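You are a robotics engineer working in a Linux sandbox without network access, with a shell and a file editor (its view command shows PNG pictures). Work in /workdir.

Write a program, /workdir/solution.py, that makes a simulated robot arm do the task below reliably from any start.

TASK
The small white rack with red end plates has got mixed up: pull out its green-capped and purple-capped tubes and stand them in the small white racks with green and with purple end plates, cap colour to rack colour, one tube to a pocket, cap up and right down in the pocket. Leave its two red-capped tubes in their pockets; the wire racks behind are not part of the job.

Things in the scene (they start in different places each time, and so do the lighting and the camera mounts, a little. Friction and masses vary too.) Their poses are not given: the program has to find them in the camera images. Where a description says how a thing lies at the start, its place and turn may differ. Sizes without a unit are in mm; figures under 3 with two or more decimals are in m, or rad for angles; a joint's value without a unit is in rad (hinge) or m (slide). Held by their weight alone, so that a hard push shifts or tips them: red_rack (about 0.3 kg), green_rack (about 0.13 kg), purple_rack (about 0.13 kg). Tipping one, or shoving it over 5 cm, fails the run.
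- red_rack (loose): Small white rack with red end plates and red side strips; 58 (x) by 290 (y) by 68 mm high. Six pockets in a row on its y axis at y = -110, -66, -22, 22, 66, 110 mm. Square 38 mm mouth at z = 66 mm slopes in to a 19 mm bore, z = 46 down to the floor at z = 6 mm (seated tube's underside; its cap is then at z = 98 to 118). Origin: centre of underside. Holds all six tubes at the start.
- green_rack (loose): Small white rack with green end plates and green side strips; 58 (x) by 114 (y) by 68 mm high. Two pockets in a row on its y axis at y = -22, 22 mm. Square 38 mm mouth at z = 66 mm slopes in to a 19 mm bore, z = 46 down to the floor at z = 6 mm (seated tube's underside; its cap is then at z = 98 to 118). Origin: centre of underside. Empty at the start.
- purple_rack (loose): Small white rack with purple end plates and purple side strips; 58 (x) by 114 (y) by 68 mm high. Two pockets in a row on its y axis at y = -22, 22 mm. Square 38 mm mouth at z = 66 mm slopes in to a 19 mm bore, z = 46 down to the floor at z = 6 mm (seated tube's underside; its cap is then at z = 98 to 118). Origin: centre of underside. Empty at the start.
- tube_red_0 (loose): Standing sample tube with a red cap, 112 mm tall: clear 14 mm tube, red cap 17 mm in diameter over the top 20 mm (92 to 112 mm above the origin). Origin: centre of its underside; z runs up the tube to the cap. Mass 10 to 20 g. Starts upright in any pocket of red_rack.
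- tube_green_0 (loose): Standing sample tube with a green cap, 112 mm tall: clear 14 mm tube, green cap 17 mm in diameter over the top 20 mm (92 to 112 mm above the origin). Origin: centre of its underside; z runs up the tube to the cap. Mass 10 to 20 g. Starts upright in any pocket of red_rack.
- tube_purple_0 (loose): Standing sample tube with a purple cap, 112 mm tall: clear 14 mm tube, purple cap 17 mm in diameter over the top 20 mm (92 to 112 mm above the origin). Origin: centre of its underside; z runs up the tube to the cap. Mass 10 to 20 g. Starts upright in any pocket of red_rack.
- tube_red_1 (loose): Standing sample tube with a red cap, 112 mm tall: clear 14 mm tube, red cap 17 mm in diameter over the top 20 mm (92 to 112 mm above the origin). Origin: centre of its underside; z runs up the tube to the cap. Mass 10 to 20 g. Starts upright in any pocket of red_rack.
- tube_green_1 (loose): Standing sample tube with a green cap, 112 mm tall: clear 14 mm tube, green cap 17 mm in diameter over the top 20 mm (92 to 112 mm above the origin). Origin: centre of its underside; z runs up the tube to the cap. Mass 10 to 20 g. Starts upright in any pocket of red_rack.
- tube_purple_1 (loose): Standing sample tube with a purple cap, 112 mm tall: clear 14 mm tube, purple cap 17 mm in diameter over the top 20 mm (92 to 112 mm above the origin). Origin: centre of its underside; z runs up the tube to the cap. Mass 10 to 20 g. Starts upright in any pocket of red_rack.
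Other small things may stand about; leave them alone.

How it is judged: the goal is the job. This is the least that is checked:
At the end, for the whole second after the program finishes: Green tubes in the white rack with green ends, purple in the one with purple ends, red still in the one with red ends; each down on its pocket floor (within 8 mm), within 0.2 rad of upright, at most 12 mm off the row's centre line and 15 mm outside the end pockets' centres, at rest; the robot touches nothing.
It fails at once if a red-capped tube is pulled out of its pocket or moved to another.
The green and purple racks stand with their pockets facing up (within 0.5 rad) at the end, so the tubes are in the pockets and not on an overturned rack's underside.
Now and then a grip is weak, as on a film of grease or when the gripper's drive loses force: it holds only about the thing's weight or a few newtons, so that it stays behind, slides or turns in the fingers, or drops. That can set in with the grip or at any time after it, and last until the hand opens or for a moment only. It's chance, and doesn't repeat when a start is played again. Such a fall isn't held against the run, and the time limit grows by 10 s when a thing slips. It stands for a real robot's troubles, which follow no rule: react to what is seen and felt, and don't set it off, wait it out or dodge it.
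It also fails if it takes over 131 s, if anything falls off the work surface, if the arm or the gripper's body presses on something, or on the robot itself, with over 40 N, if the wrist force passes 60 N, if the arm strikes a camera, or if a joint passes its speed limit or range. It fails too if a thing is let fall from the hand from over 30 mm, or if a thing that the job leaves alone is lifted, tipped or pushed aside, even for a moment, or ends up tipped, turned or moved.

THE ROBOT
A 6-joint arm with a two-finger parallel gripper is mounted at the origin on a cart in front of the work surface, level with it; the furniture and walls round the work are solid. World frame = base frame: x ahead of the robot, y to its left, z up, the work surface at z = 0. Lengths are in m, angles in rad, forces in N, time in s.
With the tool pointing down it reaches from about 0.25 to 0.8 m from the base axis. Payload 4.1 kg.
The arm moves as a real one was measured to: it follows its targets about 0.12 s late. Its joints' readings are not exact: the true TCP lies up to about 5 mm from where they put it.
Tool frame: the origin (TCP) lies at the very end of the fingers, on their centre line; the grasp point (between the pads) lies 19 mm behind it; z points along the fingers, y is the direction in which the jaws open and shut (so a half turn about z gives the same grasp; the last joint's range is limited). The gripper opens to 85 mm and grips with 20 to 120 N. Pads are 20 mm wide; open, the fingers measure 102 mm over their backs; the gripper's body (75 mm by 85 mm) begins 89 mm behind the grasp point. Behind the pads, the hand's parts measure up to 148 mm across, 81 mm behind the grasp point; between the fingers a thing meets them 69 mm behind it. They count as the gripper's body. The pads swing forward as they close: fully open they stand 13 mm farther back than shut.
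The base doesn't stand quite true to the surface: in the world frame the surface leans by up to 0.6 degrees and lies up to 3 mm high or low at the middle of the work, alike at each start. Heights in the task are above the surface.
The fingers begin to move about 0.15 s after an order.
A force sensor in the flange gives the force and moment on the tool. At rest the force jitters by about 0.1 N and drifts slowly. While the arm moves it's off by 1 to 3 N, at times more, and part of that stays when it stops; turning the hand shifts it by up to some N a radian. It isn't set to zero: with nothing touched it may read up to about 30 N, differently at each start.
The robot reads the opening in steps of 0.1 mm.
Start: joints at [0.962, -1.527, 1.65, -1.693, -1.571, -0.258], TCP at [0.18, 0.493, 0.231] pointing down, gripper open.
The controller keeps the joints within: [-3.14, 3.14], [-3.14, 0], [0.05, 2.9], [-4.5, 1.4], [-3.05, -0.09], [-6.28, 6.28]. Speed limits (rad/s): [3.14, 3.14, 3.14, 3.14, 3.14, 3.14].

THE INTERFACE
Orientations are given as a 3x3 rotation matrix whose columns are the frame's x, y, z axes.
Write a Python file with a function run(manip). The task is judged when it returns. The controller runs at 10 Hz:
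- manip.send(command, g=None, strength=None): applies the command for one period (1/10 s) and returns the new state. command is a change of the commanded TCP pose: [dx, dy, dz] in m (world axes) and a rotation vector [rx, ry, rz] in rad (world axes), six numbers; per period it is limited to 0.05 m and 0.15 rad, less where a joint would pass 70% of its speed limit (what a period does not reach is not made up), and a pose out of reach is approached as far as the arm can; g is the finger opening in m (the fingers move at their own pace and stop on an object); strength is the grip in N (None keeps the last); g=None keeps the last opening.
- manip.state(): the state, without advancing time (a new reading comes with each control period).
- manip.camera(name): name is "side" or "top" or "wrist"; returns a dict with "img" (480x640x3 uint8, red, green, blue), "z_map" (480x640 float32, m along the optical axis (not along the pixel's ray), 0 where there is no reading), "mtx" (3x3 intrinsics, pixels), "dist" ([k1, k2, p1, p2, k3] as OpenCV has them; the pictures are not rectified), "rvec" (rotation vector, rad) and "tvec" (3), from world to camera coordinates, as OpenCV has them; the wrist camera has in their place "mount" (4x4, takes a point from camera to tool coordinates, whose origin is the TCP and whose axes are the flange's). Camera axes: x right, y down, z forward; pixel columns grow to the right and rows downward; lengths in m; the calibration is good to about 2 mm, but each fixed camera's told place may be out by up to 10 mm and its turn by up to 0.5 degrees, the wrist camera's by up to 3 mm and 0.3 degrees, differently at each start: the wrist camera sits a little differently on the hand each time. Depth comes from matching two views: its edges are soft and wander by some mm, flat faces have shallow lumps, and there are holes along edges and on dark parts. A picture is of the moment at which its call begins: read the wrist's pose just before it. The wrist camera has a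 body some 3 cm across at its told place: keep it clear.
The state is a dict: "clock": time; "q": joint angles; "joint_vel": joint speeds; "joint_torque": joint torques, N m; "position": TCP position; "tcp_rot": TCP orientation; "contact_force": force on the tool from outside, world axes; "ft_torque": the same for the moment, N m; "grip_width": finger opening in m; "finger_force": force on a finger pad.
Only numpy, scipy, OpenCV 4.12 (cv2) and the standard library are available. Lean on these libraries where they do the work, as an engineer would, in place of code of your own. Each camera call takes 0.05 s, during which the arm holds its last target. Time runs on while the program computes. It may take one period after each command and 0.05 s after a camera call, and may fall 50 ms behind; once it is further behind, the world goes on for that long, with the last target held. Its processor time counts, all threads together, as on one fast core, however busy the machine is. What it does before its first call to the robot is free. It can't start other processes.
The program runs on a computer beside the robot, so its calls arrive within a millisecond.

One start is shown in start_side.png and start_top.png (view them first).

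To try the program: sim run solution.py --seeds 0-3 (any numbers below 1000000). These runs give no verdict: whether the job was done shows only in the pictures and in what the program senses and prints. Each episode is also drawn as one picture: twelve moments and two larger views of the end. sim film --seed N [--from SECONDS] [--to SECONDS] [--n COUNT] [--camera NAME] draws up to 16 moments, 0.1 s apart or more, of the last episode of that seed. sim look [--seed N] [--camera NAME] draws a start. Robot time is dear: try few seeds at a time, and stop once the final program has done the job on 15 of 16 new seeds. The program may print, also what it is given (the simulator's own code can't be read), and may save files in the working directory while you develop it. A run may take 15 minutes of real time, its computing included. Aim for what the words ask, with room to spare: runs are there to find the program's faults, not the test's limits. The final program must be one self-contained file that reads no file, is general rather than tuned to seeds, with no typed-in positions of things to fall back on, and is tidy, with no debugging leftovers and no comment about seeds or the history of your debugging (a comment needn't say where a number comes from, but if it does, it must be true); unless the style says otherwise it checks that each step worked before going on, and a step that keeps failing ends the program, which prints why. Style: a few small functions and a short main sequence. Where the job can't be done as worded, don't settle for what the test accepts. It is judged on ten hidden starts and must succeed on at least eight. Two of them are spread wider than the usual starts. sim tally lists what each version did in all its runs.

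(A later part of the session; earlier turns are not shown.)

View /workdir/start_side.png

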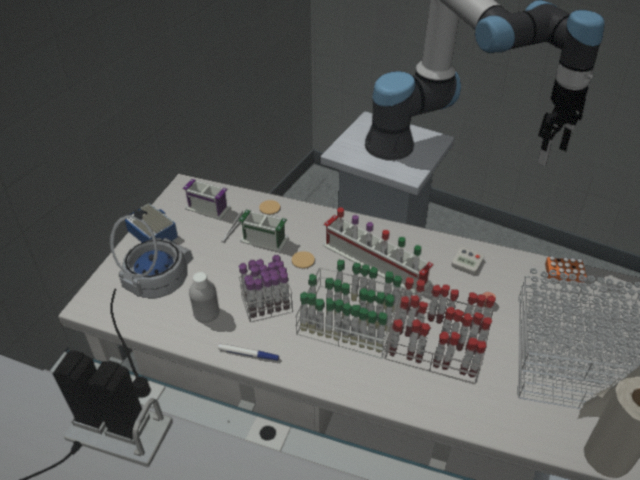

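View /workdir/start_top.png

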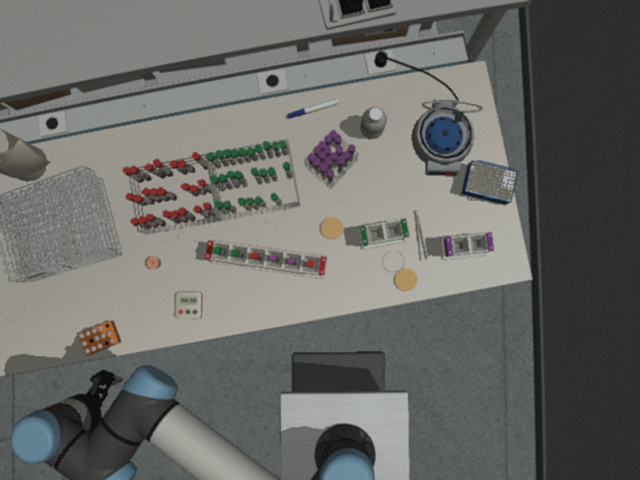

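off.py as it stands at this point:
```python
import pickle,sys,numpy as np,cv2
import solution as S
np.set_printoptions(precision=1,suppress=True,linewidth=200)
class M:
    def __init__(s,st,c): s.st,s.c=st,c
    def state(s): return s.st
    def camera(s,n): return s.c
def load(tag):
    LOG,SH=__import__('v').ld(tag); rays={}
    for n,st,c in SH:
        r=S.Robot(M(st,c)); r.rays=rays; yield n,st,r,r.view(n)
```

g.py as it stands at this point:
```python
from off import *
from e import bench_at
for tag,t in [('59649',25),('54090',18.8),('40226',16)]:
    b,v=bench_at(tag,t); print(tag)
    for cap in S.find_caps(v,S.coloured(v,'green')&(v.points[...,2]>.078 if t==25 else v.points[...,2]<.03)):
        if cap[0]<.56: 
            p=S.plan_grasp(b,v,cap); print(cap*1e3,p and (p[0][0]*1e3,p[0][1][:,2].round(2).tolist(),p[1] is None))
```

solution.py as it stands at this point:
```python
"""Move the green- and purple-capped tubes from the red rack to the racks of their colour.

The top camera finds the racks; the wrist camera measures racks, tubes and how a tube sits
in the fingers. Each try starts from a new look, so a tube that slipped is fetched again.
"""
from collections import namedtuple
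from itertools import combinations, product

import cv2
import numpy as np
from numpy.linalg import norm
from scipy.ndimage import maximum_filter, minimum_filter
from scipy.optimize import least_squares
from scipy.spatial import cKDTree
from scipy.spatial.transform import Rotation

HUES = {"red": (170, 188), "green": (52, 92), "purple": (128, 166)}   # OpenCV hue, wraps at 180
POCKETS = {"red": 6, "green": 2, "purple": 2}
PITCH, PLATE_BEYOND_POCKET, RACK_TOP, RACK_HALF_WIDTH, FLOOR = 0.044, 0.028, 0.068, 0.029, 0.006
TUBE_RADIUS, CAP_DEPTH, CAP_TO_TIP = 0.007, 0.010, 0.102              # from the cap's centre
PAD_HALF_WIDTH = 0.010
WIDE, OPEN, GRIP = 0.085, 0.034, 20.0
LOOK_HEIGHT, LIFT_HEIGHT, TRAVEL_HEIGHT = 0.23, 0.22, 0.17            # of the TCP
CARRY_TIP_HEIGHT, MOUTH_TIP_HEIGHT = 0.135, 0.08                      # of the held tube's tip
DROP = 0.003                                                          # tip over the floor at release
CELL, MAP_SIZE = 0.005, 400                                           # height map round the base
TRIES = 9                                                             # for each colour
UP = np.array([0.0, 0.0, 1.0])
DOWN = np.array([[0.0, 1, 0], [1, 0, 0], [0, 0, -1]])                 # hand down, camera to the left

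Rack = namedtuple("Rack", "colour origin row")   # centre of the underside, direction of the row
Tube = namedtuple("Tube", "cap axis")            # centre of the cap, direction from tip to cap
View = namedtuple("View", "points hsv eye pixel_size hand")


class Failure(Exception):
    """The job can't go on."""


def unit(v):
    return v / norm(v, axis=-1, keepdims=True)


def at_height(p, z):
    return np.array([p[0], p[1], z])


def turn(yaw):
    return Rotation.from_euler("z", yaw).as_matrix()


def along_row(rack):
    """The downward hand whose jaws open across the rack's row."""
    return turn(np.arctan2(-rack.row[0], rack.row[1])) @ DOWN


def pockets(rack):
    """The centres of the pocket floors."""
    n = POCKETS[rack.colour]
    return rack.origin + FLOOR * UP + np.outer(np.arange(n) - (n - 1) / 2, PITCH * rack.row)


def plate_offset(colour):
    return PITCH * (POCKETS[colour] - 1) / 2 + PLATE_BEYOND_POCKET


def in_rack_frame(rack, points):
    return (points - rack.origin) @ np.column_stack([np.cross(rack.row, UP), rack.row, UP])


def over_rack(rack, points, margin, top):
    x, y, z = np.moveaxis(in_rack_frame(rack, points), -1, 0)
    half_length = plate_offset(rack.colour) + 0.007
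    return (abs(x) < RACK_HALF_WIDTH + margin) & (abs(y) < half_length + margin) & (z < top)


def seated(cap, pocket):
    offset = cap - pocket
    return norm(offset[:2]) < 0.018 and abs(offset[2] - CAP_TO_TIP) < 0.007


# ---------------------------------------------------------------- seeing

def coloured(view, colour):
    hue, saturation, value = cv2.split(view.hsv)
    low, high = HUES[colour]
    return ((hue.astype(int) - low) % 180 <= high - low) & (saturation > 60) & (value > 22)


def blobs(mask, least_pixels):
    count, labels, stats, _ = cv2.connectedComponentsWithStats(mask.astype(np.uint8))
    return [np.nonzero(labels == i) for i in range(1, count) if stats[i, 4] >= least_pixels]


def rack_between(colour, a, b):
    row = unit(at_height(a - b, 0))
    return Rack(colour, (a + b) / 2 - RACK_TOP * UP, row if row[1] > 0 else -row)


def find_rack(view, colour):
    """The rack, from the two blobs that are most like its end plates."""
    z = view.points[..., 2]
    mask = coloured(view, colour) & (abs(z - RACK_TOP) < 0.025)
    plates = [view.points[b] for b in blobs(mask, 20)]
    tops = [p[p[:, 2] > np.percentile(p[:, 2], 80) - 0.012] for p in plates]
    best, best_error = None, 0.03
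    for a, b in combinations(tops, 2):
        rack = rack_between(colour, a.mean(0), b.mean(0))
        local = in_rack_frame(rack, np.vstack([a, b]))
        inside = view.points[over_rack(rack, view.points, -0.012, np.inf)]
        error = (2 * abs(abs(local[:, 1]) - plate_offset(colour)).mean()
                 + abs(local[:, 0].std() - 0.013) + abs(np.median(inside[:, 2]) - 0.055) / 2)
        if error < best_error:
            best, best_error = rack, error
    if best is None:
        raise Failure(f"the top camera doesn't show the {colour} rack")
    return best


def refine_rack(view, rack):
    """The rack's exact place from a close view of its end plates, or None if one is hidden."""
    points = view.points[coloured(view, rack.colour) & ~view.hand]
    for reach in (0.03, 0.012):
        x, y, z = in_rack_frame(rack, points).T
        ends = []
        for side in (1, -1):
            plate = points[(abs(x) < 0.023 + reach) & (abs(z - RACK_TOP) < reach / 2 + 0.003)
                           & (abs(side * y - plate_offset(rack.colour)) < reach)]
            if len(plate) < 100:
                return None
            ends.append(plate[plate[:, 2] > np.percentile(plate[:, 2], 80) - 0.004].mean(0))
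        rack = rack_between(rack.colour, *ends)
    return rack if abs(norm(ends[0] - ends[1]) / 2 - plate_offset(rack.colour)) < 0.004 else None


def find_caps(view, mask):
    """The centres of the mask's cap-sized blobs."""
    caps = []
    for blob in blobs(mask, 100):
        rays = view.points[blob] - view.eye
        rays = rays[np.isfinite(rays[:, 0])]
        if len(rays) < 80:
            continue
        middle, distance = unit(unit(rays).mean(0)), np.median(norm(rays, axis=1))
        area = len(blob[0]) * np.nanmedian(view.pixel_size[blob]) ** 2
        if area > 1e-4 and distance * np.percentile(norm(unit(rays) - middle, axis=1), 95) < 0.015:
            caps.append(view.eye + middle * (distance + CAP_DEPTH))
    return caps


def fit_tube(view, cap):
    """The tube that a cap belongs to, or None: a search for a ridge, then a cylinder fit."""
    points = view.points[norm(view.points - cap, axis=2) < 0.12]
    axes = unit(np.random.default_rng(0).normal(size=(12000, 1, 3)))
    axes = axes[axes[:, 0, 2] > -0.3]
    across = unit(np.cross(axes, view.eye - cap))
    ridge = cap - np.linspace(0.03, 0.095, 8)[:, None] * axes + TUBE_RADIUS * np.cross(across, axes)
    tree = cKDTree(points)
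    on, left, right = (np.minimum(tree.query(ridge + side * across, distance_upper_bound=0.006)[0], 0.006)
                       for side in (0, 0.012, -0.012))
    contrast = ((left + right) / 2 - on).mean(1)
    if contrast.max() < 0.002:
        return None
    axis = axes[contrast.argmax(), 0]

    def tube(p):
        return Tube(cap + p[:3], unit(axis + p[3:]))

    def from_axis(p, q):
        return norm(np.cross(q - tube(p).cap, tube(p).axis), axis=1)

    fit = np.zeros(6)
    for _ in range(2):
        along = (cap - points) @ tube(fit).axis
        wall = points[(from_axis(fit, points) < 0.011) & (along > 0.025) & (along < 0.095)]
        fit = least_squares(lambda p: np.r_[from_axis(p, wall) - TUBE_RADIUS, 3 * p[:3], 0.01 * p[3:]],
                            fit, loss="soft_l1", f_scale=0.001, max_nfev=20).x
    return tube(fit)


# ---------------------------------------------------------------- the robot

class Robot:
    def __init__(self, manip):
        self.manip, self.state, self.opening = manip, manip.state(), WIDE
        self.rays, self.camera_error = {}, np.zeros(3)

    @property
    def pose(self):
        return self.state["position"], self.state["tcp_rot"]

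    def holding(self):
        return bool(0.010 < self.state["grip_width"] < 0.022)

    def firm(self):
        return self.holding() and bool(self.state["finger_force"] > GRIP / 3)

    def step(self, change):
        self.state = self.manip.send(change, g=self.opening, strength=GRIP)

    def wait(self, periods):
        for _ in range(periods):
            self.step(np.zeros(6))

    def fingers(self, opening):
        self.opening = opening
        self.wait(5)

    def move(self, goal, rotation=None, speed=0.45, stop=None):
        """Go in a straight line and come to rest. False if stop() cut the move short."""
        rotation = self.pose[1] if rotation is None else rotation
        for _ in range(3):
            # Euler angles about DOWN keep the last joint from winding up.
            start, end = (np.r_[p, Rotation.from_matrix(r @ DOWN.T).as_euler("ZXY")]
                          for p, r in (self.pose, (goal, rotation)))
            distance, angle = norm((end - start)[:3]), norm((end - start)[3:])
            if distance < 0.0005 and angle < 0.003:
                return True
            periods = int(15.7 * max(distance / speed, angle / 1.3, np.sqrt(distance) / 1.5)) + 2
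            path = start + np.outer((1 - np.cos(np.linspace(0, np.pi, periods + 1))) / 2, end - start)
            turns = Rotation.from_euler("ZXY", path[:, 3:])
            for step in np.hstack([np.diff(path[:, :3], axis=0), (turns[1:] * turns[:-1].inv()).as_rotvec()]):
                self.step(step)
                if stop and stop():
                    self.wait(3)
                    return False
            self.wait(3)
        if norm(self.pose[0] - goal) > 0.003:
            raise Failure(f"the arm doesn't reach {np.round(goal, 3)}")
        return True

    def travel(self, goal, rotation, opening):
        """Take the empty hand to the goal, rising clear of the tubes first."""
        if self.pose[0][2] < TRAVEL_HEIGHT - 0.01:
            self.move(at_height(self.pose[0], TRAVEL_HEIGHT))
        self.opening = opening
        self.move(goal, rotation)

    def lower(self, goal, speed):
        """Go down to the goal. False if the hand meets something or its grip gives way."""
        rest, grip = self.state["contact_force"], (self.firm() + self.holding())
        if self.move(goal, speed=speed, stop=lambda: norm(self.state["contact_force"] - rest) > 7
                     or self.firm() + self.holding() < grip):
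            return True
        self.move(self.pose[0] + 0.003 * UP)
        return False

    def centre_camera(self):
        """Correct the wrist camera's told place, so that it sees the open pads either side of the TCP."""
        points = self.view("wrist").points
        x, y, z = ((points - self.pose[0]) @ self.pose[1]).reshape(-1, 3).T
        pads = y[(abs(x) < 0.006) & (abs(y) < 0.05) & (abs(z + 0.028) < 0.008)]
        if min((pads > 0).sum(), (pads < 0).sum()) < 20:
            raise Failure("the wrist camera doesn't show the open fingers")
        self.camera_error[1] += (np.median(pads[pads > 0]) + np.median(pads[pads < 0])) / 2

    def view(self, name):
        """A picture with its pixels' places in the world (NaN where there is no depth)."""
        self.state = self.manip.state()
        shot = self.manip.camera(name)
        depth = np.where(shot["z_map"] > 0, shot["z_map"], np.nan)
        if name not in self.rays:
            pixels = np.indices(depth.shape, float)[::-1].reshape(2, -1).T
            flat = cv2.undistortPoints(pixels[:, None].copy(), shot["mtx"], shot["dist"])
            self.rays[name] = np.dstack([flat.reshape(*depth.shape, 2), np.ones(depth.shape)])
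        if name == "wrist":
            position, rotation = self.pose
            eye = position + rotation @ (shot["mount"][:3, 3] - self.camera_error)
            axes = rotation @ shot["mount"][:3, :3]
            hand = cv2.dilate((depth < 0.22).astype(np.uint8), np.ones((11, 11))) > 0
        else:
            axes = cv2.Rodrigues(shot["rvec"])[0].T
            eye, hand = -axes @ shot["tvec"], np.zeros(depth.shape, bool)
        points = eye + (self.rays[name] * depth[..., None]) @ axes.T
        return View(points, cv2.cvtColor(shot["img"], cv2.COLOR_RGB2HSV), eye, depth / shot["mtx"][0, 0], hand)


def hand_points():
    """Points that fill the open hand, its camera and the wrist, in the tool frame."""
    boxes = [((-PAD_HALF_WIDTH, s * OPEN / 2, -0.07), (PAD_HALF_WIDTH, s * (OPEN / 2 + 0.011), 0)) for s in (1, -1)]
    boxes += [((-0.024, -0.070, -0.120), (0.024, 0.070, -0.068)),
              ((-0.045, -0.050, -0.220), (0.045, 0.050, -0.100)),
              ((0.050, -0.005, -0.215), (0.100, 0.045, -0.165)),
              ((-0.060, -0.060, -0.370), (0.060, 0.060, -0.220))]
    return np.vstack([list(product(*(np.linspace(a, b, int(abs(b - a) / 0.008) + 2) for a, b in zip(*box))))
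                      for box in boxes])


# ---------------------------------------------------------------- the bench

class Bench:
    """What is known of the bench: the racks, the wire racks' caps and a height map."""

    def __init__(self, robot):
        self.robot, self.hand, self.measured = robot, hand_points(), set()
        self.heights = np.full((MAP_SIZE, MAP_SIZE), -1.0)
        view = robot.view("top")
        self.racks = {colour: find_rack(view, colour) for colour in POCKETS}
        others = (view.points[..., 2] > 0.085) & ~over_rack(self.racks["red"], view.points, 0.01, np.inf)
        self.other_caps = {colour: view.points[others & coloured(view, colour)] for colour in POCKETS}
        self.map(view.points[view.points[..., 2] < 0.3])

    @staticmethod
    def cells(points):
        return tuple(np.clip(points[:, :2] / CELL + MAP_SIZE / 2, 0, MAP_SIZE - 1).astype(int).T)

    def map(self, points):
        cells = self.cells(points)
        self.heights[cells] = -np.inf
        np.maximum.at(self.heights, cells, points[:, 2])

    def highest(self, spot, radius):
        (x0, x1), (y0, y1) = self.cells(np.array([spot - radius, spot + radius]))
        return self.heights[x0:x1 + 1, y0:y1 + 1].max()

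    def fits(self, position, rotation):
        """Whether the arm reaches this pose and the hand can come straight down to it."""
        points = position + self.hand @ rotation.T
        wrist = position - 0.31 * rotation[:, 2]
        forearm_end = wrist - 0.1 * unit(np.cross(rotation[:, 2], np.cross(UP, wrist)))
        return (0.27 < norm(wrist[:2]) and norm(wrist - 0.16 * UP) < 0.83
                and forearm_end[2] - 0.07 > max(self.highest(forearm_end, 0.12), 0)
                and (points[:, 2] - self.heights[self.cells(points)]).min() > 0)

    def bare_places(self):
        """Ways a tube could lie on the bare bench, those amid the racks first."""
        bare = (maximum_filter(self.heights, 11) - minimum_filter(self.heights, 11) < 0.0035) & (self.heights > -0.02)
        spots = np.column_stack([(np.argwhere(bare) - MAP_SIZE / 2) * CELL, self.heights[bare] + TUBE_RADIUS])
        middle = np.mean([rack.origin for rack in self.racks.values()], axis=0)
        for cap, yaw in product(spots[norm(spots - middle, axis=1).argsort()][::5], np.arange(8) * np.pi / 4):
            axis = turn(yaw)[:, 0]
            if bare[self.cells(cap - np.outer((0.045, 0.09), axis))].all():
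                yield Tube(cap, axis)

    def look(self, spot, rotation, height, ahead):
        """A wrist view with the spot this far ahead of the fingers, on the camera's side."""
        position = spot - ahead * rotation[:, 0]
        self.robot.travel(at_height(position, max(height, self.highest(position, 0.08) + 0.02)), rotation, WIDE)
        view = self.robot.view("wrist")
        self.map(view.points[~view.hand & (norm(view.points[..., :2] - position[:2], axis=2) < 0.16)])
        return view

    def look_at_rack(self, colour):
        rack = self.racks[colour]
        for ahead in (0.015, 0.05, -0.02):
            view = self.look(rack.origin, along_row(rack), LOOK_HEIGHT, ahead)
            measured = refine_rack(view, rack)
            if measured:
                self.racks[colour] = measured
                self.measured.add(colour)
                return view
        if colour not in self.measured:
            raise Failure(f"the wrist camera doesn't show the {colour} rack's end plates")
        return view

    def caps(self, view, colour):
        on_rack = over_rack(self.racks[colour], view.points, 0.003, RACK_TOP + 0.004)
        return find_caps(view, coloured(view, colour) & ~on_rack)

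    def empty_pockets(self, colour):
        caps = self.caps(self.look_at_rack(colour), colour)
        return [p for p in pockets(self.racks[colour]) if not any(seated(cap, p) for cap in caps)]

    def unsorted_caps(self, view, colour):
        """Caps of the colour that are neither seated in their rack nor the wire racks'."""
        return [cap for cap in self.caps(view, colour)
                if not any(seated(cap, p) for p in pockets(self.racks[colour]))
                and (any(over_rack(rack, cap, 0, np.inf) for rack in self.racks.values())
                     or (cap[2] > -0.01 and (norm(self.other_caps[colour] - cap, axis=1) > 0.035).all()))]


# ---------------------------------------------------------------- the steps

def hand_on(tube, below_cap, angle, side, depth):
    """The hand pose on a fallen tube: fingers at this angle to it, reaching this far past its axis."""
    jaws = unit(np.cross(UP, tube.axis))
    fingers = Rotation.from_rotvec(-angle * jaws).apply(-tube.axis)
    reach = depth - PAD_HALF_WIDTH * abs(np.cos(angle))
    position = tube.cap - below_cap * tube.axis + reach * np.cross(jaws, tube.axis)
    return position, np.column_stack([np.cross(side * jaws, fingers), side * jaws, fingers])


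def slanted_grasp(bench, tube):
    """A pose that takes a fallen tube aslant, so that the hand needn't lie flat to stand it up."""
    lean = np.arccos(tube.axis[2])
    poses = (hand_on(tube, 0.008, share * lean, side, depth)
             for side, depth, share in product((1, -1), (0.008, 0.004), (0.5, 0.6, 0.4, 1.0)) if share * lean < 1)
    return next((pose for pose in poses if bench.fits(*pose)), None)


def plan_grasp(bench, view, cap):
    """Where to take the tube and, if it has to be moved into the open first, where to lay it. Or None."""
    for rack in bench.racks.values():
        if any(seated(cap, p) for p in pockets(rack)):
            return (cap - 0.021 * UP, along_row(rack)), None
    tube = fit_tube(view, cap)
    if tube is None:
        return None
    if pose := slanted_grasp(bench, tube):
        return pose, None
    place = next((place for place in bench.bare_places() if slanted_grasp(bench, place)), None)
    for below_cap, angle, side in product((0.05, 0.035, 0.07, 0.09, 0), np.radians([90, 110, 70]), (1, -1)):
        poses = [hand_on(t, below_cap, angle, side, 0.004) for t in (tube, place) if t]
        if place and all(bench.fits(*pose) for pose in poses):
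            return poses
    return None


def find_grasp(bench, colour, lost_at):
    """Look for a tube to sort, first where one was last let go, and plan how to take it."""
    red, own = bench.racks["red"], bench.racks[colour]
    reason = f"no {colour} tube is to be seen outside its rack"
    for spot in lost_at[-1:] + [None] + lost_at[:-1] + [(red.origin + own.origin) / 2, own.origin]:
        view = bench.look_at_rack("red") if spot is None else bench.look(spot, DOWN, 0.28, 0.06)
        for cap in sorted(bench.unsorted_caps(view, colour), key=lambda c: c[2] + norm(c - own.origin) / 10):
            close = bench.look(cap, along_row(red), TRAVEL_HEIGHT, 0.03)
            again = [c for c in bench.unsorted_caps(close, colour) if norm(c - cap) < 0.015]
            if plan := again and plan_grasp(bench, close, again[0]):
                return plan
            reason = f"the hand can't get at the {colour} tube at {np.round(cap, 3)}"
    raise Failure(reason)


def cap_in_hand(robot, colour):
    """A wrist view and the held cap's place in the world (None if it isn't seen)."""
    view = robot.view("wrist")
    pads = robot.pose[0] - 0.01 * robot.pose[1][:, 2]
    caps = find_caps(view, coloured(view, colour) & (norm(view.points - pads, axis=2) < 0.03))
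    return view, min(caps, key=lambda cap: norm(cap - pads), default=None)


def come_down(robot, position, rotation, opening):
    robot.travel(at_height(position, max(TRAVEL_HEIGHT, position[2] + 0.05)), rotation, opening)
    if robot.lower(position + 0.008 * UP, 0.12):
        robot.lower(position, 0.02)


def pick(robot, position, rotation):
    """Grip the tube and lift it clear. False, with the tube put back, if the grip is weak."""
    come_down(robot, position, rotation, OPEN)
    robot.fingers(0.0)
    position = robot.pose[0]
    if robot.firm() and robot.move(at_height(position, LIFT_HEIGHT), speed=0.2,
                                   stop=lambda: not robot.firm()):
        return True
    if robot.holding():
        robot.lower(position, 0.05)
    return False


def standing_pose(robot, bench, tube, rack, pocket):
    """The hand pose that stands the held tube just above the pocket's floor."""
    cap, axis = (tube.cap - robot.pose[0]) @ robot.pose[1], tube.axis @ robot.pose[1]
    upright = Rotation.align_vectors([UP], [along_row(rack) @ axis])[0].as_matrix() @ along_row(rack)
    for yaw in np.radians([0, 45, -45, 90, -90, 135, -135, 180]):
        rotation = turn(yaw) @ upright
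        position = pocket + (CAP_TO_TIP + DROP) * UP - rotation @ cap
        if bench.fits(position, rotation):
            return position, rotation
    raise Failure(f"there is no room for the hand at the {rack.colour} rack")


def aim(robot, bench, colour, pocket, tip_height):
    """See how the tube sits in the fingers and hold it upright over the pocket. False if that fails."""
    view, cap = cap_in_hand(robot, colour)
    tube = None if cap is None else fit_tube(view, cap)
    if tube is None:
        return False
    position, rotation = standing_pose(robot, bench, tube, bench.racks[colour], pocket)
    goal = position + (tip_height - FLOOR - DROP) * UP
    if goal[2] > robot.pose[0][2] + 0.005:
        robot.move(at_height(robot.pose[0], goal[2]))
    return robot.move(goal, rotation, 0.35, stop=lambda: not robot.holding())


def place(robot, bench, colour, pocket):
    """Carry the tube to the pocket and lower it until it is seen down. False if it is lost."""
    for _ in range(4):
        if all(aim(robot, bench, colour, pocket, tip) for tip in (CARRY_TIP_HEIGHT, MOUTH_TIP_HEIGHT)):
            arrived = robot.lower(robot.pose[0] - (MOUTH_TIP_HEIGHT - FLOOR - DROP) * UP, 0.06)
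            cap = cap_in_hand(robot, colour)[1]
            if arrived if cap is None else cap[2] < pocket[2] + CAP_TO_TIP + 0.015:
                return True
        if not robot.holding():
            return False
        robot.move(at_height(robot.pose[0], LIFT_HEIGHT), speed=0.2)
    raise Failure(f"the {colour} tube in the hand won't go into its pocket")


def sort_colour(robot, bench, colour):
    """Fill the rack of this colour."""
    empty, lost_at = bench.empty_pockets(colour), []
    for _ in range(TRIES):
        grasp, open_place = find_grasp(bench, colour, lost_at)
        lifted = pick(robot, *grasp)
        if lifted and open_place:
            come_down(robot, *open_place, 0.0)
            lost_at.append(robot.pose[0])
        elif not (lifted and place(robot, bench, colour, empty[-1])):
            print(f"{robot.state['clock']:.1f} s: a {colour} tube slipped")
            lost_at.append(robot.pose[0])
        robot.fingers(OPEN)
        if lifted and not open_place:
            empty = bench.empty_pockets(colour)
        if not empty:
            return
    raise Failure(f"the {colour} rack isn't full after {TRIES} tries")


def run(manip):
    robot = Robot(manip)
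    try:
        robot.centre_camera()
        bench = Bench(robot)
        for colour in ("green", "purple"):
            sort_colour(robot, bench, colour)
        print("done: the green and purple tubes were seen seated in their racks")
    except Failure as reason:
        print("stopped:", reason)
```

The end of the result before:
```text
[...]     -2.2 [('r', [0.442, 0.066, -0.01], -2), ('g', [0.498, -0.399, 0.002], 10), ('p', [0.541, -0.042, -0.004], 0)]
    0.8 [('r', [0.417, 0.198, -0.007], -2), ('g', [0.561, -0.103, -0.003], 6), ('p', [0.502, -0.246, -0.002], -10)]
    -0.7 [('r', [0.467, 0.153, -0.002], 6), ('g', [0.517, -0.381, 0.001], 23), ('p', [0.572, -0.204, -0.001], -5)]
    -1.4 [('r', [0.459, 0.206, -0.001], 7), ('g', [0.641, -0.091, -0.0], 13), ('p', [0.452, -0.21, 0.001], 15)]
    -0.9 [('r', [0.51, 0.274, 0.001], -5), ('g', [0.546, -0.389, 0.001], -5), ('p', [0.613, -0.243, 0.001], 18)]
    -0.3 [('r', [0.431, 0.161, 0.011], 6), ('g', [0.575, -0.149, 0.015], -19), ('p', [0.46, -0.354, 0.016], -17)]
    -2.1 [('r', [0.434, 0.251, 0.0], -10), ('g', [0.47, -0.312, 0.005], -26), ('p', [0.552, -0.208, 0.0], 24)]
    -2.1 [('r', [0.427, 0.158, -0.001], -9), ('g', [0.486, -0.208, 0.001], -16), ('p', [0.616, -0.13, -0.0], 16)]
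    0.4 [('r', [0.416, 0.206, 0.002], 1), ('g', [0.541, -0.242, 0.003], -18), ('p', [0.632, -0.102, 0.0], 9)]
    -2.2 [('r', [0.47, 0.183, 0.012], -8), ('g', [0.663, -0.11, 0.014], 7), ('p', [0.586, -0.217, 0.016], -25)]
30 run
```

```bash
cd /workdir; cat > g.py <<'E'
from off import *
import glob,inspect
src=inspect.getsource(S.find_rack).replace("        if error < best_error","        E.append(error)\n        if error < best_error")
exec(src,S.__dict__)
res={k:[] for k in S.POCKETS}
for f in glob.glob('t/*.pkl'):
    st,c=pickle.load(open(f,'rb')); v=S.Robot(M(st,c)).view('top')
    for k in res:
        S.E=[]; S.find_rack(v,k); e=sorted(S.E)+[1]
        res[k].append((e[0]*1e3,e[1]*1e3,sorted([len(b[0]) for b in S.blobs(S.coloured(v,k)&(abs(v.points[...,2]-.068)<.025)&S.over_rack(S.find_rack(v,k),v.points,.01,1),1)])[-2]))
for k in res: r=np.array(res[k]); print(k,'best max',r[:,0].max(),'second min',np.sort(r[:,1])[:4],'min px',r[:,2].min())
for tag in ['54090','59649']:
  for n,st,r,v in load(tag):
    if n=='wrist' and st['grip_width']>.08 and 14<st['clock']<36: print(tag,round(st['clock'],1),[c*1e3 for c in S.find_caps(v,S.coloured(v,'green')) if c[0]<.56 and c[2]<.1])
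E
python3 g.py; cat solution.py
```

```text
red best max 20.810006943109308 second min [33.5 34.7 37.5 38.3] min px 48.0
green best max 15.880702824397078 second min [ 32.3  40.5 118.  151.9] min px 28.0
purple best max 17.588816541274742 second min [41.9 59.7 65.7 84.9] min px 33.0
54090 16.9 [array([ 470.3, -225. ,   11.8])]
54090 17.9 [array([ 470.1, -228.5,   11.8])]
54090 18.7 [array([ 471. , -228. ,   11.5])]
54090 35.5 []
59649 14.7 []
59649 23.3 []
59649 24.1 []
59649 25.0 []
59649 33.1 []
59649 34.2 []
59649 35.4 []
"""Move the green- and purple-capped tubes from the red rack to the racks of their colour.

The top camera finds the racks; the wrist camera measures racks, tubes and how a tube sits
in the fingers. Each try starts from a new look, so a tube that slipped is fetched again.
"""
from collections import namedtuple
from itertools import combinations, product

import cv2
import numpy as np
from numpy.linalg import norm
from scipy.ndimage import maximum_filter, minimum_filter
from scipy.optimize import least_squares
from scipy.spatial import cKDTree
from scipy.spatial.transform import Rotation

HUES = {"red": (170, 188), "green": (52, 92), "purple": (128, 166)}   # OpenCV hue, wraps at 180
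POCKETS = {"red": 6, "green": 2, "purple": 2}
PITCH, PLATE_BEYOND_POCKET, RACK_TOP, RACK_HALF_WIDTH, FLOOR = 0.044, 0.028, 0.068, 0.029, 0.006
TUBE_RADIUS, CAP_DEPTH, CAP_TO_TIP = 0.007, 0.010, 0.102              # from the cap's centre
PAD_HALF_WIDTH = 0.010
WIDE, OPEN, GRIP = 0.085, 0.034, 20.0
LOOK_HEIGHT, LIFT_HEIGHT, TRAVEL_HEIGHT = 0.23, 0.22, 0.17            # of the TCP
CARRY_TIP_HEIGHT, MOUTH_TIP_HEIGHT = 0.135, 0.08                      # of the held tube's tip
DROP = 0.003                                                          # tip over the floor at release
CELL, MAP_SIZE = 0.005, 400                                           # height map round the base
TRIES = 9                                                             # for each colour
UP = np.array([0.0, 0.0, 1.0])
DOWN = np.array([[0.0, 1, 0], [1, 0, 0], [0, 0, -1]])                 # hand down, camera to the left

Rack = namedtuple("Rack", "colour origin row")   # centre of the underside, direction of the row
Tube = namedtuple("Tube", "cap axis")            # centre of the cap, direction from tip to cap
View = namedtuple("View", "points hsv eye pixel_size hand")


class Failure(Exception):
    """The job can't go on."""


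def unit(v):
    return v / norm(v, axis=-1, keepdims=True)


def at_height(p, z):
    return np.array([p[0], p[1], z])


def turn(yaw):
    return Rotation.from_euler("z", yaw).as_matrix()


def along_row(rack):
    """The downward hand whose jaws open across the rack's row."""
    return turn(np.arctan2(-rack.row[0], rack.row[1])) @ DOWN


def pockets(rack):
    """The centres of the pocket floors."""
    n = POCKETS[rack.colour]
    return rack.origin + FLOOR * UP + np.outer(np.arange(n) - (n - 1) / 2, PITCH * rack.row)


def plate_offset(colour):
    return PITCH * (POCKETS[colour] - 1) / 2 + PLATE_BEYOND_POCKET


def in_rack_frame(rack, points):
    return (points - rack.origin) @ np.column_stack([np.cross(rack.row, UP), rack.row, UP])


def over_rack(rack, points, margin, top):
    x, y, z = np.moveaxis(in_rack_frame(rack, points), -1, 0)
    half_length = plate_offset(rack.colour) + 0.007
    return (abs(x) < RACK_HALF_WIDTH + margin) & (abs(y) < half_length + margin) & (z < top)


def seated(cap, pocket):
    offset = cap - pocket
    return norm(offset[:2]) < 0.018 and abs(offset[2] - CAP_TO_TIP) < 0.007


# ---------------------------------------------------------------- seeing

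def coloured(view, colour):
    hue, saturation, value = cv2.split(view.hsv)
    low, high = HUES[colour]
    return ((hue.astype(int) - low) % 180 <= high - low) & (saturation > 60) & (value > 22)


def blobs(mask, least_pixels):
    count, labels, stats, _ = cv2.connectedComponentsWithStats(mask.astype(np.uint8))
    return [np.nonzero(labels == i) for i in range(1, count) if stats[i, 4] >= least_pixels]


def rack_between(colour, a, b):
    row = unit(at_height(a - b, 0))
    return Rack(colour, (a + b) / 2 - RACK_TOP * UP, row if row[1] > 0 else -row)


def find_rack(view, colour):
    """The rack, from the two blobs that are most like its end plates."""
    z = view.points[..., 2]
    mask = coloured(view, colour) & (abs(z - RACK_TOP) < 0.025)
    plates = [view.points[b] for b in blobs(mask, 20)]
    tops = [p[p[:, 2] > np.percentile(p[:, 2], 80) - 0.012] for p in plates]
    best, best_error = None, 0.03
    for a, b in combinations(tops, 2):
        rack = rack_between(colour, a.mean(0), b.mean(0))
        local = in_rack_frame(rack, np.vstack([a, b]))
        inside = view.points[over_rack(rack, view.points, -0.012, np.inf)]
        error = (2 * abs(abs(local[:, 1]) - plate_offset(colour)).mean()
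                 + abs(local[:, 0].std() - 0.013) + abs(np.median(inside[:, 2]) - 0.055) / 2)
        if error < best_error:
            best, best_error = rack, error
    if best is None:
        raise Failure(f"the top camera doesn't show the {colour} rack")
    return best


def refine_rack(view, rack):
    """The rack's exact place from a close view of its end plates, or None if one is hidden."""
    points = view.points[coloured(view, rack.colour) & ~view.hand]
    for reach in (0.03, 0.012):
        x, y, z = in_rack_frame(rack, points).T
        ends = []
        for side in (1, -1):
            plate = points[(abs(x) < 0.023 + reach) & (abs(z - RACK_TOP) < reach / 2 + 0.003)
                           & (abs(side * y - plate_offset(rack.colour)) < reach)]
            if len(plate) < 100:
                return None
            ends.append(plate[plate[:, 2] > np.percentile(plate[:, 2], 80) - 0.004].mean(0))
        rack = rack_between(rack.colour, *ends)
    return rack if abs(norm(ends[0] - ends[1]) / 2 - plate_offset(rack.colour)) < 0.004 else None


def find_caps(view, mask):
    """The centres of the mask's cap-sized blobs."""
    caps = []
    for blob in blobs(mask, 100):
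        rays = view.points[blob] - view.eye
        rays = rays[np.isfinite(rays[:, 0])]
        if len(rays) < 80:
            continue
        middle, distance = unit(unit(rays).mean(0)), np.median(norm(rays, axis=1))
        area = len(blob[0]) * np.nanmedian(view.pixel_size[blob]) ** 2
        if area > 1e-4 and distance * np.percentile(norm(unit(rays) - middle, axis=1), 95) < 0.015:
            caps.append(view.eye + middle * (distance + CAP_DEPTH))
    return caps


def fit_tube(view, cap):
    """The tube that a cap belongs to, or None: a search for a ridge, then a cylinder fit."""
    points = view.points[norm(view.points - cap, axis=2) < 0.12]
    axes = unit(np.random.default_rng(0).normal(size=(12000, 1, 3)))
    axes = axes[axes[:, 0, 2] > -0.3]
    across = unit(np.cross(axes, view.eye - cap))
    ridge = cap - np.linspace(0.03, 0.095, 8)[:, None] * axes + TUBE_RADIUS * np.cross(across, axes)
    tree = cKDTree(points)
    on, left, right = (np.minimum(tree.query(ridge + side * across, distance_upper_bound=0.006)[0], 0.006)
                       for side in (0, 0.012, -0.012))
    contrast = ((left + right) / 2 - on).mean(1)
    if contrast.max() < 0.002:
        return None
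    axis = axes[contrast.argmax(), 0]

    def tube(p):
        return Tube(cap + p[:3], unit(axis + p[3:]))

    def from_axis(p, q):
        return norm(np.cross(q - tube(p).cap, tube(p).axis), axis=1)

    fit = np.zeros(6)
    for _ in range(2):
        along = (cap - points) @ tube(fit).axis
        wall = points[(from_axis(fit, points) < 0.011) & (along > 0.025) & (along < 0.095)]
        fit = least_squares(lambda p: np.r_[from_axis(p, wall) - TUBE_RADIUS, 3 * p[:3], 0.01 * p[3:]],
                            fit, loss="soft_l1", f_scale=0.001, max_nfev=20).x
    return tube(fit)


# ---------------------------------------------------------------- the robot

class Robot:
    def __init__(self, manip):
        self.manip, self.state, self.opening = manip, manip.state(), WIDE
        self.rays, self.camera_error = {}, np.zeros(3)

    @property
    def pose(self):
        return self.state["position"], self.state["tcp_rot"]

    def holding(self):
        return bool(0.010 < self.state["grip_width"] < 0.022)

    def firm(self):
        return self.holding() and bool(self.state["finger_force"] > GRIP / 3)

    def step(self, change):
        self.state = self.manip.send(change, g=self.opening, strength=GRIP)

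    def wait(self, periods):
        for _ in range(periods):
            self.step(np.zeros(6))

    def fingers(self, opening):
        self.opening = opening
        self.wait(5)

    def move(self, goal, rotation=None, speed=0.45, stop=None):
        """Go in a straight line and come to rest. False if stop() cut the move short."""
        rotation = self.pose[1] if rotation is None else rotation
        for _ in range(3):
            # Euler angles about DOWN keep the last joint from winding up.
            start, end = (np.r_[p, Rotation.from_matrix(r @ DOWN.T).as_euler("ZXY")]
                          for p, r in (self.pose, (goal, rotation)))
            distance, angle = norm((end - start)[:3]), norm((end - start)[3:])
            if distance < 0.0005 and angle < 0.003:
                return True
            periods = int(15.7 * max(distance / speed, angle / 1.3, np.sqrt(distance) / 1.5)) + 2
            path = start + np.outer((1 - np.cos(np.linspace(0, np.pi, periods + 1))) / 2, end - start)
            turns = Rotation.from_euler("ZXY", path[:, 3:])
            for step in np.hstack([np.diff(path[:, :3], axis=0), (turns[1:] * turns[:-1].inv()).as_rotvec()]):
                self.step(step)
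                if stop and stop():
                    self.wait(3)
                    return False
            self.wait(3)
        if norm(self.pose[0] - goal) > 0.003:
            raise Failure(f"the arm doesn't reach {np.round(goal, 3)}")
        return True

    def travel(self, goal, rotation, opening):
        """Take the empty hand to the goal, rising clear of the tubes first."""
        if self.pose[0][2] < TRAVEL_HEIGHT - 0.01:
            self.move(at_height(self.pose[0], TRAVEL_HEIGHT))
        self.opening = opening
        self.move(goal, rotation)

    def lower(self, goal, speed):
        """Go down to the goal. False if the hand meets something or its grip gives way."""
        rest, grip = self.state["contact_force"], (self.firm() + self.holding())
        if self.move(goal, speed=speed, stop=lambda: norm(self.state["contact_force"] - rest) > 7
                     or self.firm() + self.holding() < grip):
            return True
        self.move(self.pose[0] + 0.003 * UP)
        return False

    def centre_camera(self):
        """Correct the wrist camera's told place, so that it sees the open pads either side of the TCP."""
        points = self.view("wrist").points
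        x, y, z = ((points - self.pose[0]) @ self.pose[1]).reshape(-1, 3).T
        pads = y[(abs(x) < 0.006) & (abs(y) < 0.05) & (abs(z + 0.028) < 0.008)]
        if min((pads > 0).sum(), (pads < 0).sum()) < 20:
            raise Failure("the wrist camera doesn't show the open fingers")
        self.camera_error[1] += (np.median(pads[pads > 0]) + np.median(pads[pads < 0])) / 2

    def view(self, name):
        """A picture with its pixels' places in the world (NaN where there is no depth)."""
        self.state = self.manip.state()
        shot = self.manip.camera(name)
        depth = np.where(shot["z_map"] > 0, shot["z_map"], np.nan)
        if name not in self.rays:
            pixels = np.indices(depth.shape, float)[::-1].reshape(2, -1).T
            flat = cv2.undistortPoints(pixels[:, None].copy(), shot["mtx"], shot["dist"])
            self.rays[name] = np.dstack([flat.reshape(*depth.shape, 2), np.ones(depth.shape)])
        if name == "wrist":
            position, rotation = self.pose
            eye = position + rotation @ (shot["mount"][:3, 3] - self.camera_error)
            axes = rotation @ shot["mount"][:3, :3]
            hand = cv2.dilate((depth < 0.22).astype(np.uint8), np.ones((11, 11))) > 0
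        else:
            axes = cv2.Rodrigues(shot["rvec"])[0].T
            eye, hand = -axes @ shot["tvec"], np.zeros(depth.shape, bool)
        points = eye + (self.rays[name] * depth[..., None]) @ axes.T
        return View(points, cv2.cvtColor(shot["img"], cv2.COLOR_RGB2HSV), eye, depth / shot["mtx"][0, 0], hand)


def hand_points():
    """Points that fill the open hand, its camera and the wrist, in the tool frame."""
    boxes = [((-PAD_HALF_WIDTH, s * OPEN / 2, -0.07), (PAD_HALF_WIDTH, s * (OPEN / 2 + 0.011), 0)) for s in (1, -1)]
    boxes += [((-0.024, -0.070, -0.120), (0.024, 0.070, -0.068)),
              ((-0.045, -0.050, -0.220), (0.045, 0.050, -0.100)),
              ((0.050, -0.005, -0.215), (0.100, 0.045, -0.165)),
              ((-0.060, -0.060, -0.370), (0.060, 0.060, -0.220))]
    return np.vstack([list(product(*(np.linspace(a, b, int(abs(b - a) / 0.008) + 2) for a, b in zip(*box))))
                      for box in boxes])


# ---------------------------------------------------------------- the bench

class Bench:
    """What is known of the bench: the racks, the wire racks' caps and a height map."""

    def __init__(self, robot):
        self.robot, self.hand, self.measured = robot, hand_points(), set()
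        self.heights = np.full((MAP_SIZE, MAP_SIZE), -1.0)
        view = robot.view("top")
        self.racks = {colour: find_rack(view, colour) for colour in POCKETS}
        others = (view.points[..., 2] > 0.085) & ~over_rack(self.racks["red"], view.points, 0.01, np.inf)
        self.other_caps = {colour: view.points[others & coloured(view, colour)] for colour in POCKETS}
        self.map(view.points[view.points[..., 2] < 0.3])

    @staticmethod
    def cells(points):
        return tuple(np.clip(points[:, :2] / CELL + MAP_SIZE / 2, 0, MAP_SIZE - 1).astype(int).T)

    def map(self, points):
        cells = self.cells(points)
        self.heights[cells] = -np.inf
        np.maximum.at(self.heights, cells, points[:, 2])

    def highest(self, spot, radius):
        (x0, x1), (y0, y1) = self.cells(np.array([spot - radius, spot + radius]))
        return self.heights[x0:x1 + 1, y0:y1 + 1].max()

    def fits(self, position, rotation):
        """Whether the arm reaches this pose and the hand can come straight down to it."""
        points = position + self.hand @ rotation.T
        wrist = position - 0.31 * rotation[:, 2]
        forearm_end = wrist - 0.1 * unit(np.cross(rotation[:, 2], np.cross(UP, wrist)))
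        return (0.27 < norm(wrist[:2]) and norm(wrist - 0.16 * UP) < 0.83
                and forearm_end[2] - 0.07 > max(self.highest(forearm_end, 0.12), 0)
                and (points[:, 2] - self.heights[self.cells(points)]).min() > 0)

    def bare_places(self):
        """Ways a tube could lie on the bare bench, those amid the racks first."""
        bare = (maximum_filter(self.heights, 11) - minimum_filter(self.heights, 11) < 0.0035) & (self.heights > -0.02)
        spots = np.column_stack([(np.argwhere(bare) - MAP_SIZE / 2) * CELL, self.heights[bare] + TUBE_RADIUS])
        middle = np.mean([rack.origin for rack in self.racks.values()], axis=0)
        for cap, yaw in product(spots[norm(spots - middle, axis=1).argsort()][::5], np.arange(8) * np.pi / 4):
            axis = turn(yaw)[:, 0]
            if bare[self.cells(cap - np.outer((0.045, 0.09), axis))].all():
                yield Tube(cap, axis)

    def look(self, spot, rotation, height, ahead):
        """A wrist view with the spot this far ahead of the fingers, on the camera's side."""
        position = spot - ahead * rotation[:, 0]
        self.robot.travel(at_height(position, max(height, self.highest(position, 0.08) + 0.02)), rotation, WIDE)
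        view = self.robot.view("wrist")
        self.map(view.points[~view.hand & (norm(view.points[..., :2] - position[:2], axis=2) < 0.16)])
        return view

    def look_at_rack(self, colour):
        rack = self.racks[colour]
        for ahead in (0.015, 0.05, -0.02):
            view = self.look(rack.origin, along_row(rack), LOOK_HEIGHT, ahead)
            measured = refine_rack(view, rack)
            if measured:
                self.racks[colour] = measured
                self.measured.add(colour)
                return view
        if colour not in self.measured:
            raise Failure(f"the wrist camera doesn't show the {colour} rack's end plates")
        return view

    def caps(self, view, colour):
        on_rack = over_rack(self.racks[colour], view.points, 0.003, RACK_TOP + 0.004)
        return find_caps(view, coloured(view, colour) & ~on_rack)

    def empty_pockets(self, colour):
        caps = self.caps(self.look_at_rack(colour), colour)
        return [p for p in pockets(self.racks[colour]) if not any(seated(cap, p) for cap in caps)]

    def unsorted_caps(self, view, colour):
        """Caps of the colour that are neither seated in their rack nor the wire racks'."""
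        return [cap for cap in self.caps(view, colour)
                if not any(seated(cap, p) for p in pockets(self.racks[colour]))
                and (any(over_rack(rack, cap, 0, np.inf) for rack in self.racks.values())
                     or (cap[2] > -0.01 and (norm(self.other_caps[colour] - cap, axis=1) > 0.035).all()))]


# ---------------------------------------------------------------- the steps

def hand_on(tube, below_cap, angle, side, depth):
    """The hand pose on a fallen tube: fingers at this angle to it, reaching this far past its axis."""
    jaws = unit(np.cross(UP, tube.axis))
    fingers = Rotation.from_rotvec(-angle * jaws).apply(-tube.axis)
    reach = depth - PAD_HALF_WIDTH * abs(np.cos(angle))
    position = tube.cap - below_cap * tube.axis + reach * np.cross(jaws, tube.axis)
    return position, np.column_stack([np.cross(side * jaws, fingers), side * jaws, fingers])


def slanted_grasp(bench, tube):
    """A pose that takes a fallen tube aslant, so that the hand needn't lie flat to stand it up."""
    lean = np.arccos(tube.axis[2])
    poses = (hand_on(tube, 0.008, share * lean, side, depth)
             for side, depth, share in product((1, -1), (0.008, 0.004), (0.5, 0.6, 0.4, 1.0)) if share * lean < 1)
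    return next((pose for pose in poses if bench.fits(*pose)), None)


def plan_grasp(bench, view, cap):
    """Where to take the tube and, if it has to be moved into the open first, where to lay it. Or None."""
    for rack in bench.racks.values():
        if any(seated(cap, p) for p in pockets(rack)):
            return (cap - 0.021 * UP, along_row(rack)), None
    tube = fit_tube(view, cap)
    if tube is None:
        return None
    if pose := slanted_grasp(bench, tube):
        return pose, None
    place = next((place for place in bench.bare_places() if slanted_grasp(bench, place)), None)
    for below_cap, angle, side in product((0.05, 0.035, 0.07, 0.09, 0), np.radians([90, 110, 70]), (1, -1)):
        poses = [hand_on(t, below_cap, angle, side, 0.004) for t in (tube, place) if t]
        if place and all(bench.fits(*pose) for pose in poses):
            return poses
    return None


def find_grasp(bench, colour, lost_at):
    """Look for a tube to sort, first where one was last let go, and plan how to take it."""
    red, own = bench.racks["red"], bench.racks[colour]
    reason = f"no {colour} tube is to be seen outside its rack"
    for spot in lost_at[-1:] + [None] + lost_at[:-1] + [(red.origin + own.origin) / 2, own.origin]:
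        view = bench.look_at_rack("red") if spot is None else bench.look(spot, DOWN, 0.28, 0.06)
        for cap in sorted(bench.unsorted_caps(view, colour), key=lambda c: c[2] + norm(c - own.origin) / 10):
            close = bench.look(cap, along_row(red), TRAVEL_HEIGHT, 0.03)
            again = [c for c in bench.unsorted_caps(close, colour) if norm(c - cap) < 0.015]
            if plan := again and plan_grasp(bench, close, again[0]):
                return plan
            reason = f"the hand can't get at the {colour} tube at {np.round(cap, 3)}"
    raise Failure(reason)


def cap_in_hand(robot, colour):
    """A wrist view and the held cap's place in the world (None if it isn't seen)."""
    view = robot.view("wrist")
    pads = robot.pose[0] - 0.01 * robot.pose[1][:, 2]
    caps = find_caps(view, coloured(view, colour) & (norm(view.points - pads, axis=2) < 0.03))
    return view, min(caps, key=lambda cap: norm(cap - pads), default=None)


def come_down(robot, position, rotation, opening):
    robot.travel(at_height(position, max(TRAVEL_HEIGHT, position[2] + 0.05)), rotation, opening)
    if robot.lower(position + 0.008 * UP, 0.12):
        robot.lower(position, 0.02)


def pick(robot, position, rotation):
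    """Grip the tube and lift it clear. False, with the tube put back, if the grip is weak."""
    come_down(robot, position, rotation, OPEN)
    robot.fingers(0.0)
    position = robot.pose[0]
    if robot.firm() and robot.move(at_height(position, LIFT_HEIGHT), speed=0.2,
                                   stop=lambda: not robot.firm()):
        return True
    if robot.holding():
        robot.lower(position, 0.05)
    return False


def standing_pose(robot, bench, tube, rack, pocket):
    """The hand pose that stands the held tube just above the pocket's floor."""
    cap, axis = (tube.cap - robot.pose[0]) @ robot.pose[1], tube.axis @ robot.pose[1]
    upright = Rotation.align_vectors([UP], [along_row(rack) @ axis])[0].as_matrix() @ along_row(rack)
    for yaw in np.radians([0, 45, -45, 90, -90, 135, -135, 180]):
        rotation = turn(yaw) @ upright
        position = pocket + (CAP_TO_TIP + DROP) * UP - rotation @ cap
        if bench.fits(position, rotation):
            return position, rotation
    raise Failure(f"there is no room for the hand at the {rack.colour} rack")


def aim(robot, bench, colour, pocket, tip_height):
    """See how the tube sits in the fingers and hold it upright over the pocket. False if that fails."""
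    view, cap = cap_in_hand(robot, colour)
    tube = None if cap is None else fit_tube(view, cap)
    if tube is None:
        return False
    position, rotation = standing_pose(robot, bench, tube, bench.racks[colour], pocket)
    goal = position + (tip_height - FLOOR - DROP) * UP
    if goal[2] > robot.pose[0][2] + 0.005:
        robot.move(at_height(robot.pose[0], goal[2]))
    return robot.move(goal, rotation, 0.35, stop=lambda: not robot.holding())


def place(robot, bench, colour, pocket):
    """Carry the tube to the pocket and lower it until it is seen down. False if it is lost."""
    for _ in range(4):
        if all(aim(robot, bench, colour, pocket, tip) for tip in (CARRY_TIP_HEIGHT, MOUTH_TIP_HEIGHT)):
            arrived = robot.lower(robot.pose[0] - (MOUTH_TIP_HEIGHT - FLOOR - DROP) * UP, 0.06)
            cap = cap_in_hand(robot, colour)[1]
            if arrived if cap is None else cap[2] < pocket[2] + CAP_TO_TIP + 0.015:
                return True
        if not robot.holding():
            return False
        robot.move(at_height(robot.pose[0], LIFT_HEIGHT), speed=0.2)
    raise Failure(f"the {colour} tube in the hand won't go into its pocket")


def sort_colour(robot, bench, colour):
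    """Fill the rack of this colour."""
    empty, lost_at = bench.empty_pockets(colour), []
    for _ in range(TRIES):
        grasp, open_place = find_grasp(bench, colour, lost_at)
        lifted = pick(robot, *grasp)
        if lifted and open_place:
            come_down(robot, *open_place, 0.0)
            lost_at.append(robot.pose[0])
        elif not (lifted and place(robot, bench, colour, empty[-1])):
            print(f"{robot.state['clock']:.1f} s: a {colour} tube slipped")
            lost_at.append(robot.pose[0])
        robot.fingers(OPEN)
        if lifted and not open_place:
            empty = bench.empty_pockets(colour)
        if not empty:
            return
    raise Failure(f"the {colour} rack isn't full after {TRIES} tries")


def run(manip):
    robot = Robot(manip)
    try:
        robot.centre_camera()
        bench = Bench(robot)
        for colour in ("green", "purple"):
            sort_colour(robot, bench, colour)
        print("done: the green and purple tubes were seen seated in their racks")
    except Failure as reason:
        print("stopped:", reason)
```

```bash
cd /workdir; cat > g.py <<'E'
from off import *
import glob
rows=[]
for f in glob.glob('t/*.pkl'):
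    st,c=pickle.load(open(f,'rb')); v=S.Robot(M(st,c)).view('top')
    for k in S.POCKETS:
        r=S.find_rack(v,k); m=S.coloured(v,k)&(abs(v.points[...,2]-.068)<.025); o=S.over_rack(r,v.points,.0,1)
        sz=sorted([len(b[0]) for b in S.blobs(m&S.over_rack(r,v.points,.01,1),1)])
        yy,xx=np.nonzero(o); y,x=int(yy.mean()),int(xx.mean())
        if k!='red':
            I=c['img'][y-25:y+25,x-40:x+40,::-1]; J=I.copy(); J[m[y-25:y+25,x-40:x+40]]=(0,255,255)
            rows.append((sz[-2],sz[-1],np.vstack([I,J])))
a=sorted(rows,key=lambda r:r[0])[:6]; b=sorted(rows,key=lambda r:-r[1])[:6]
print([r[:2] for r in a+b])
cv2.imwrite('m.png',cv2.resize(np.vstack([np.hstack([r[2] for r in q]) for q in (a,b)]),None,fx=4,fy=4,interpolation=0))
E
python3 g.py
```

View /workdir/m.png

```text
[(28, 54), (33, 57), (37, 79), (42, 68), (45, 52), (50, 59), (53, 99), (66, 98), (81, 97), (58, 96), (75, 96), (67, 91)]
```

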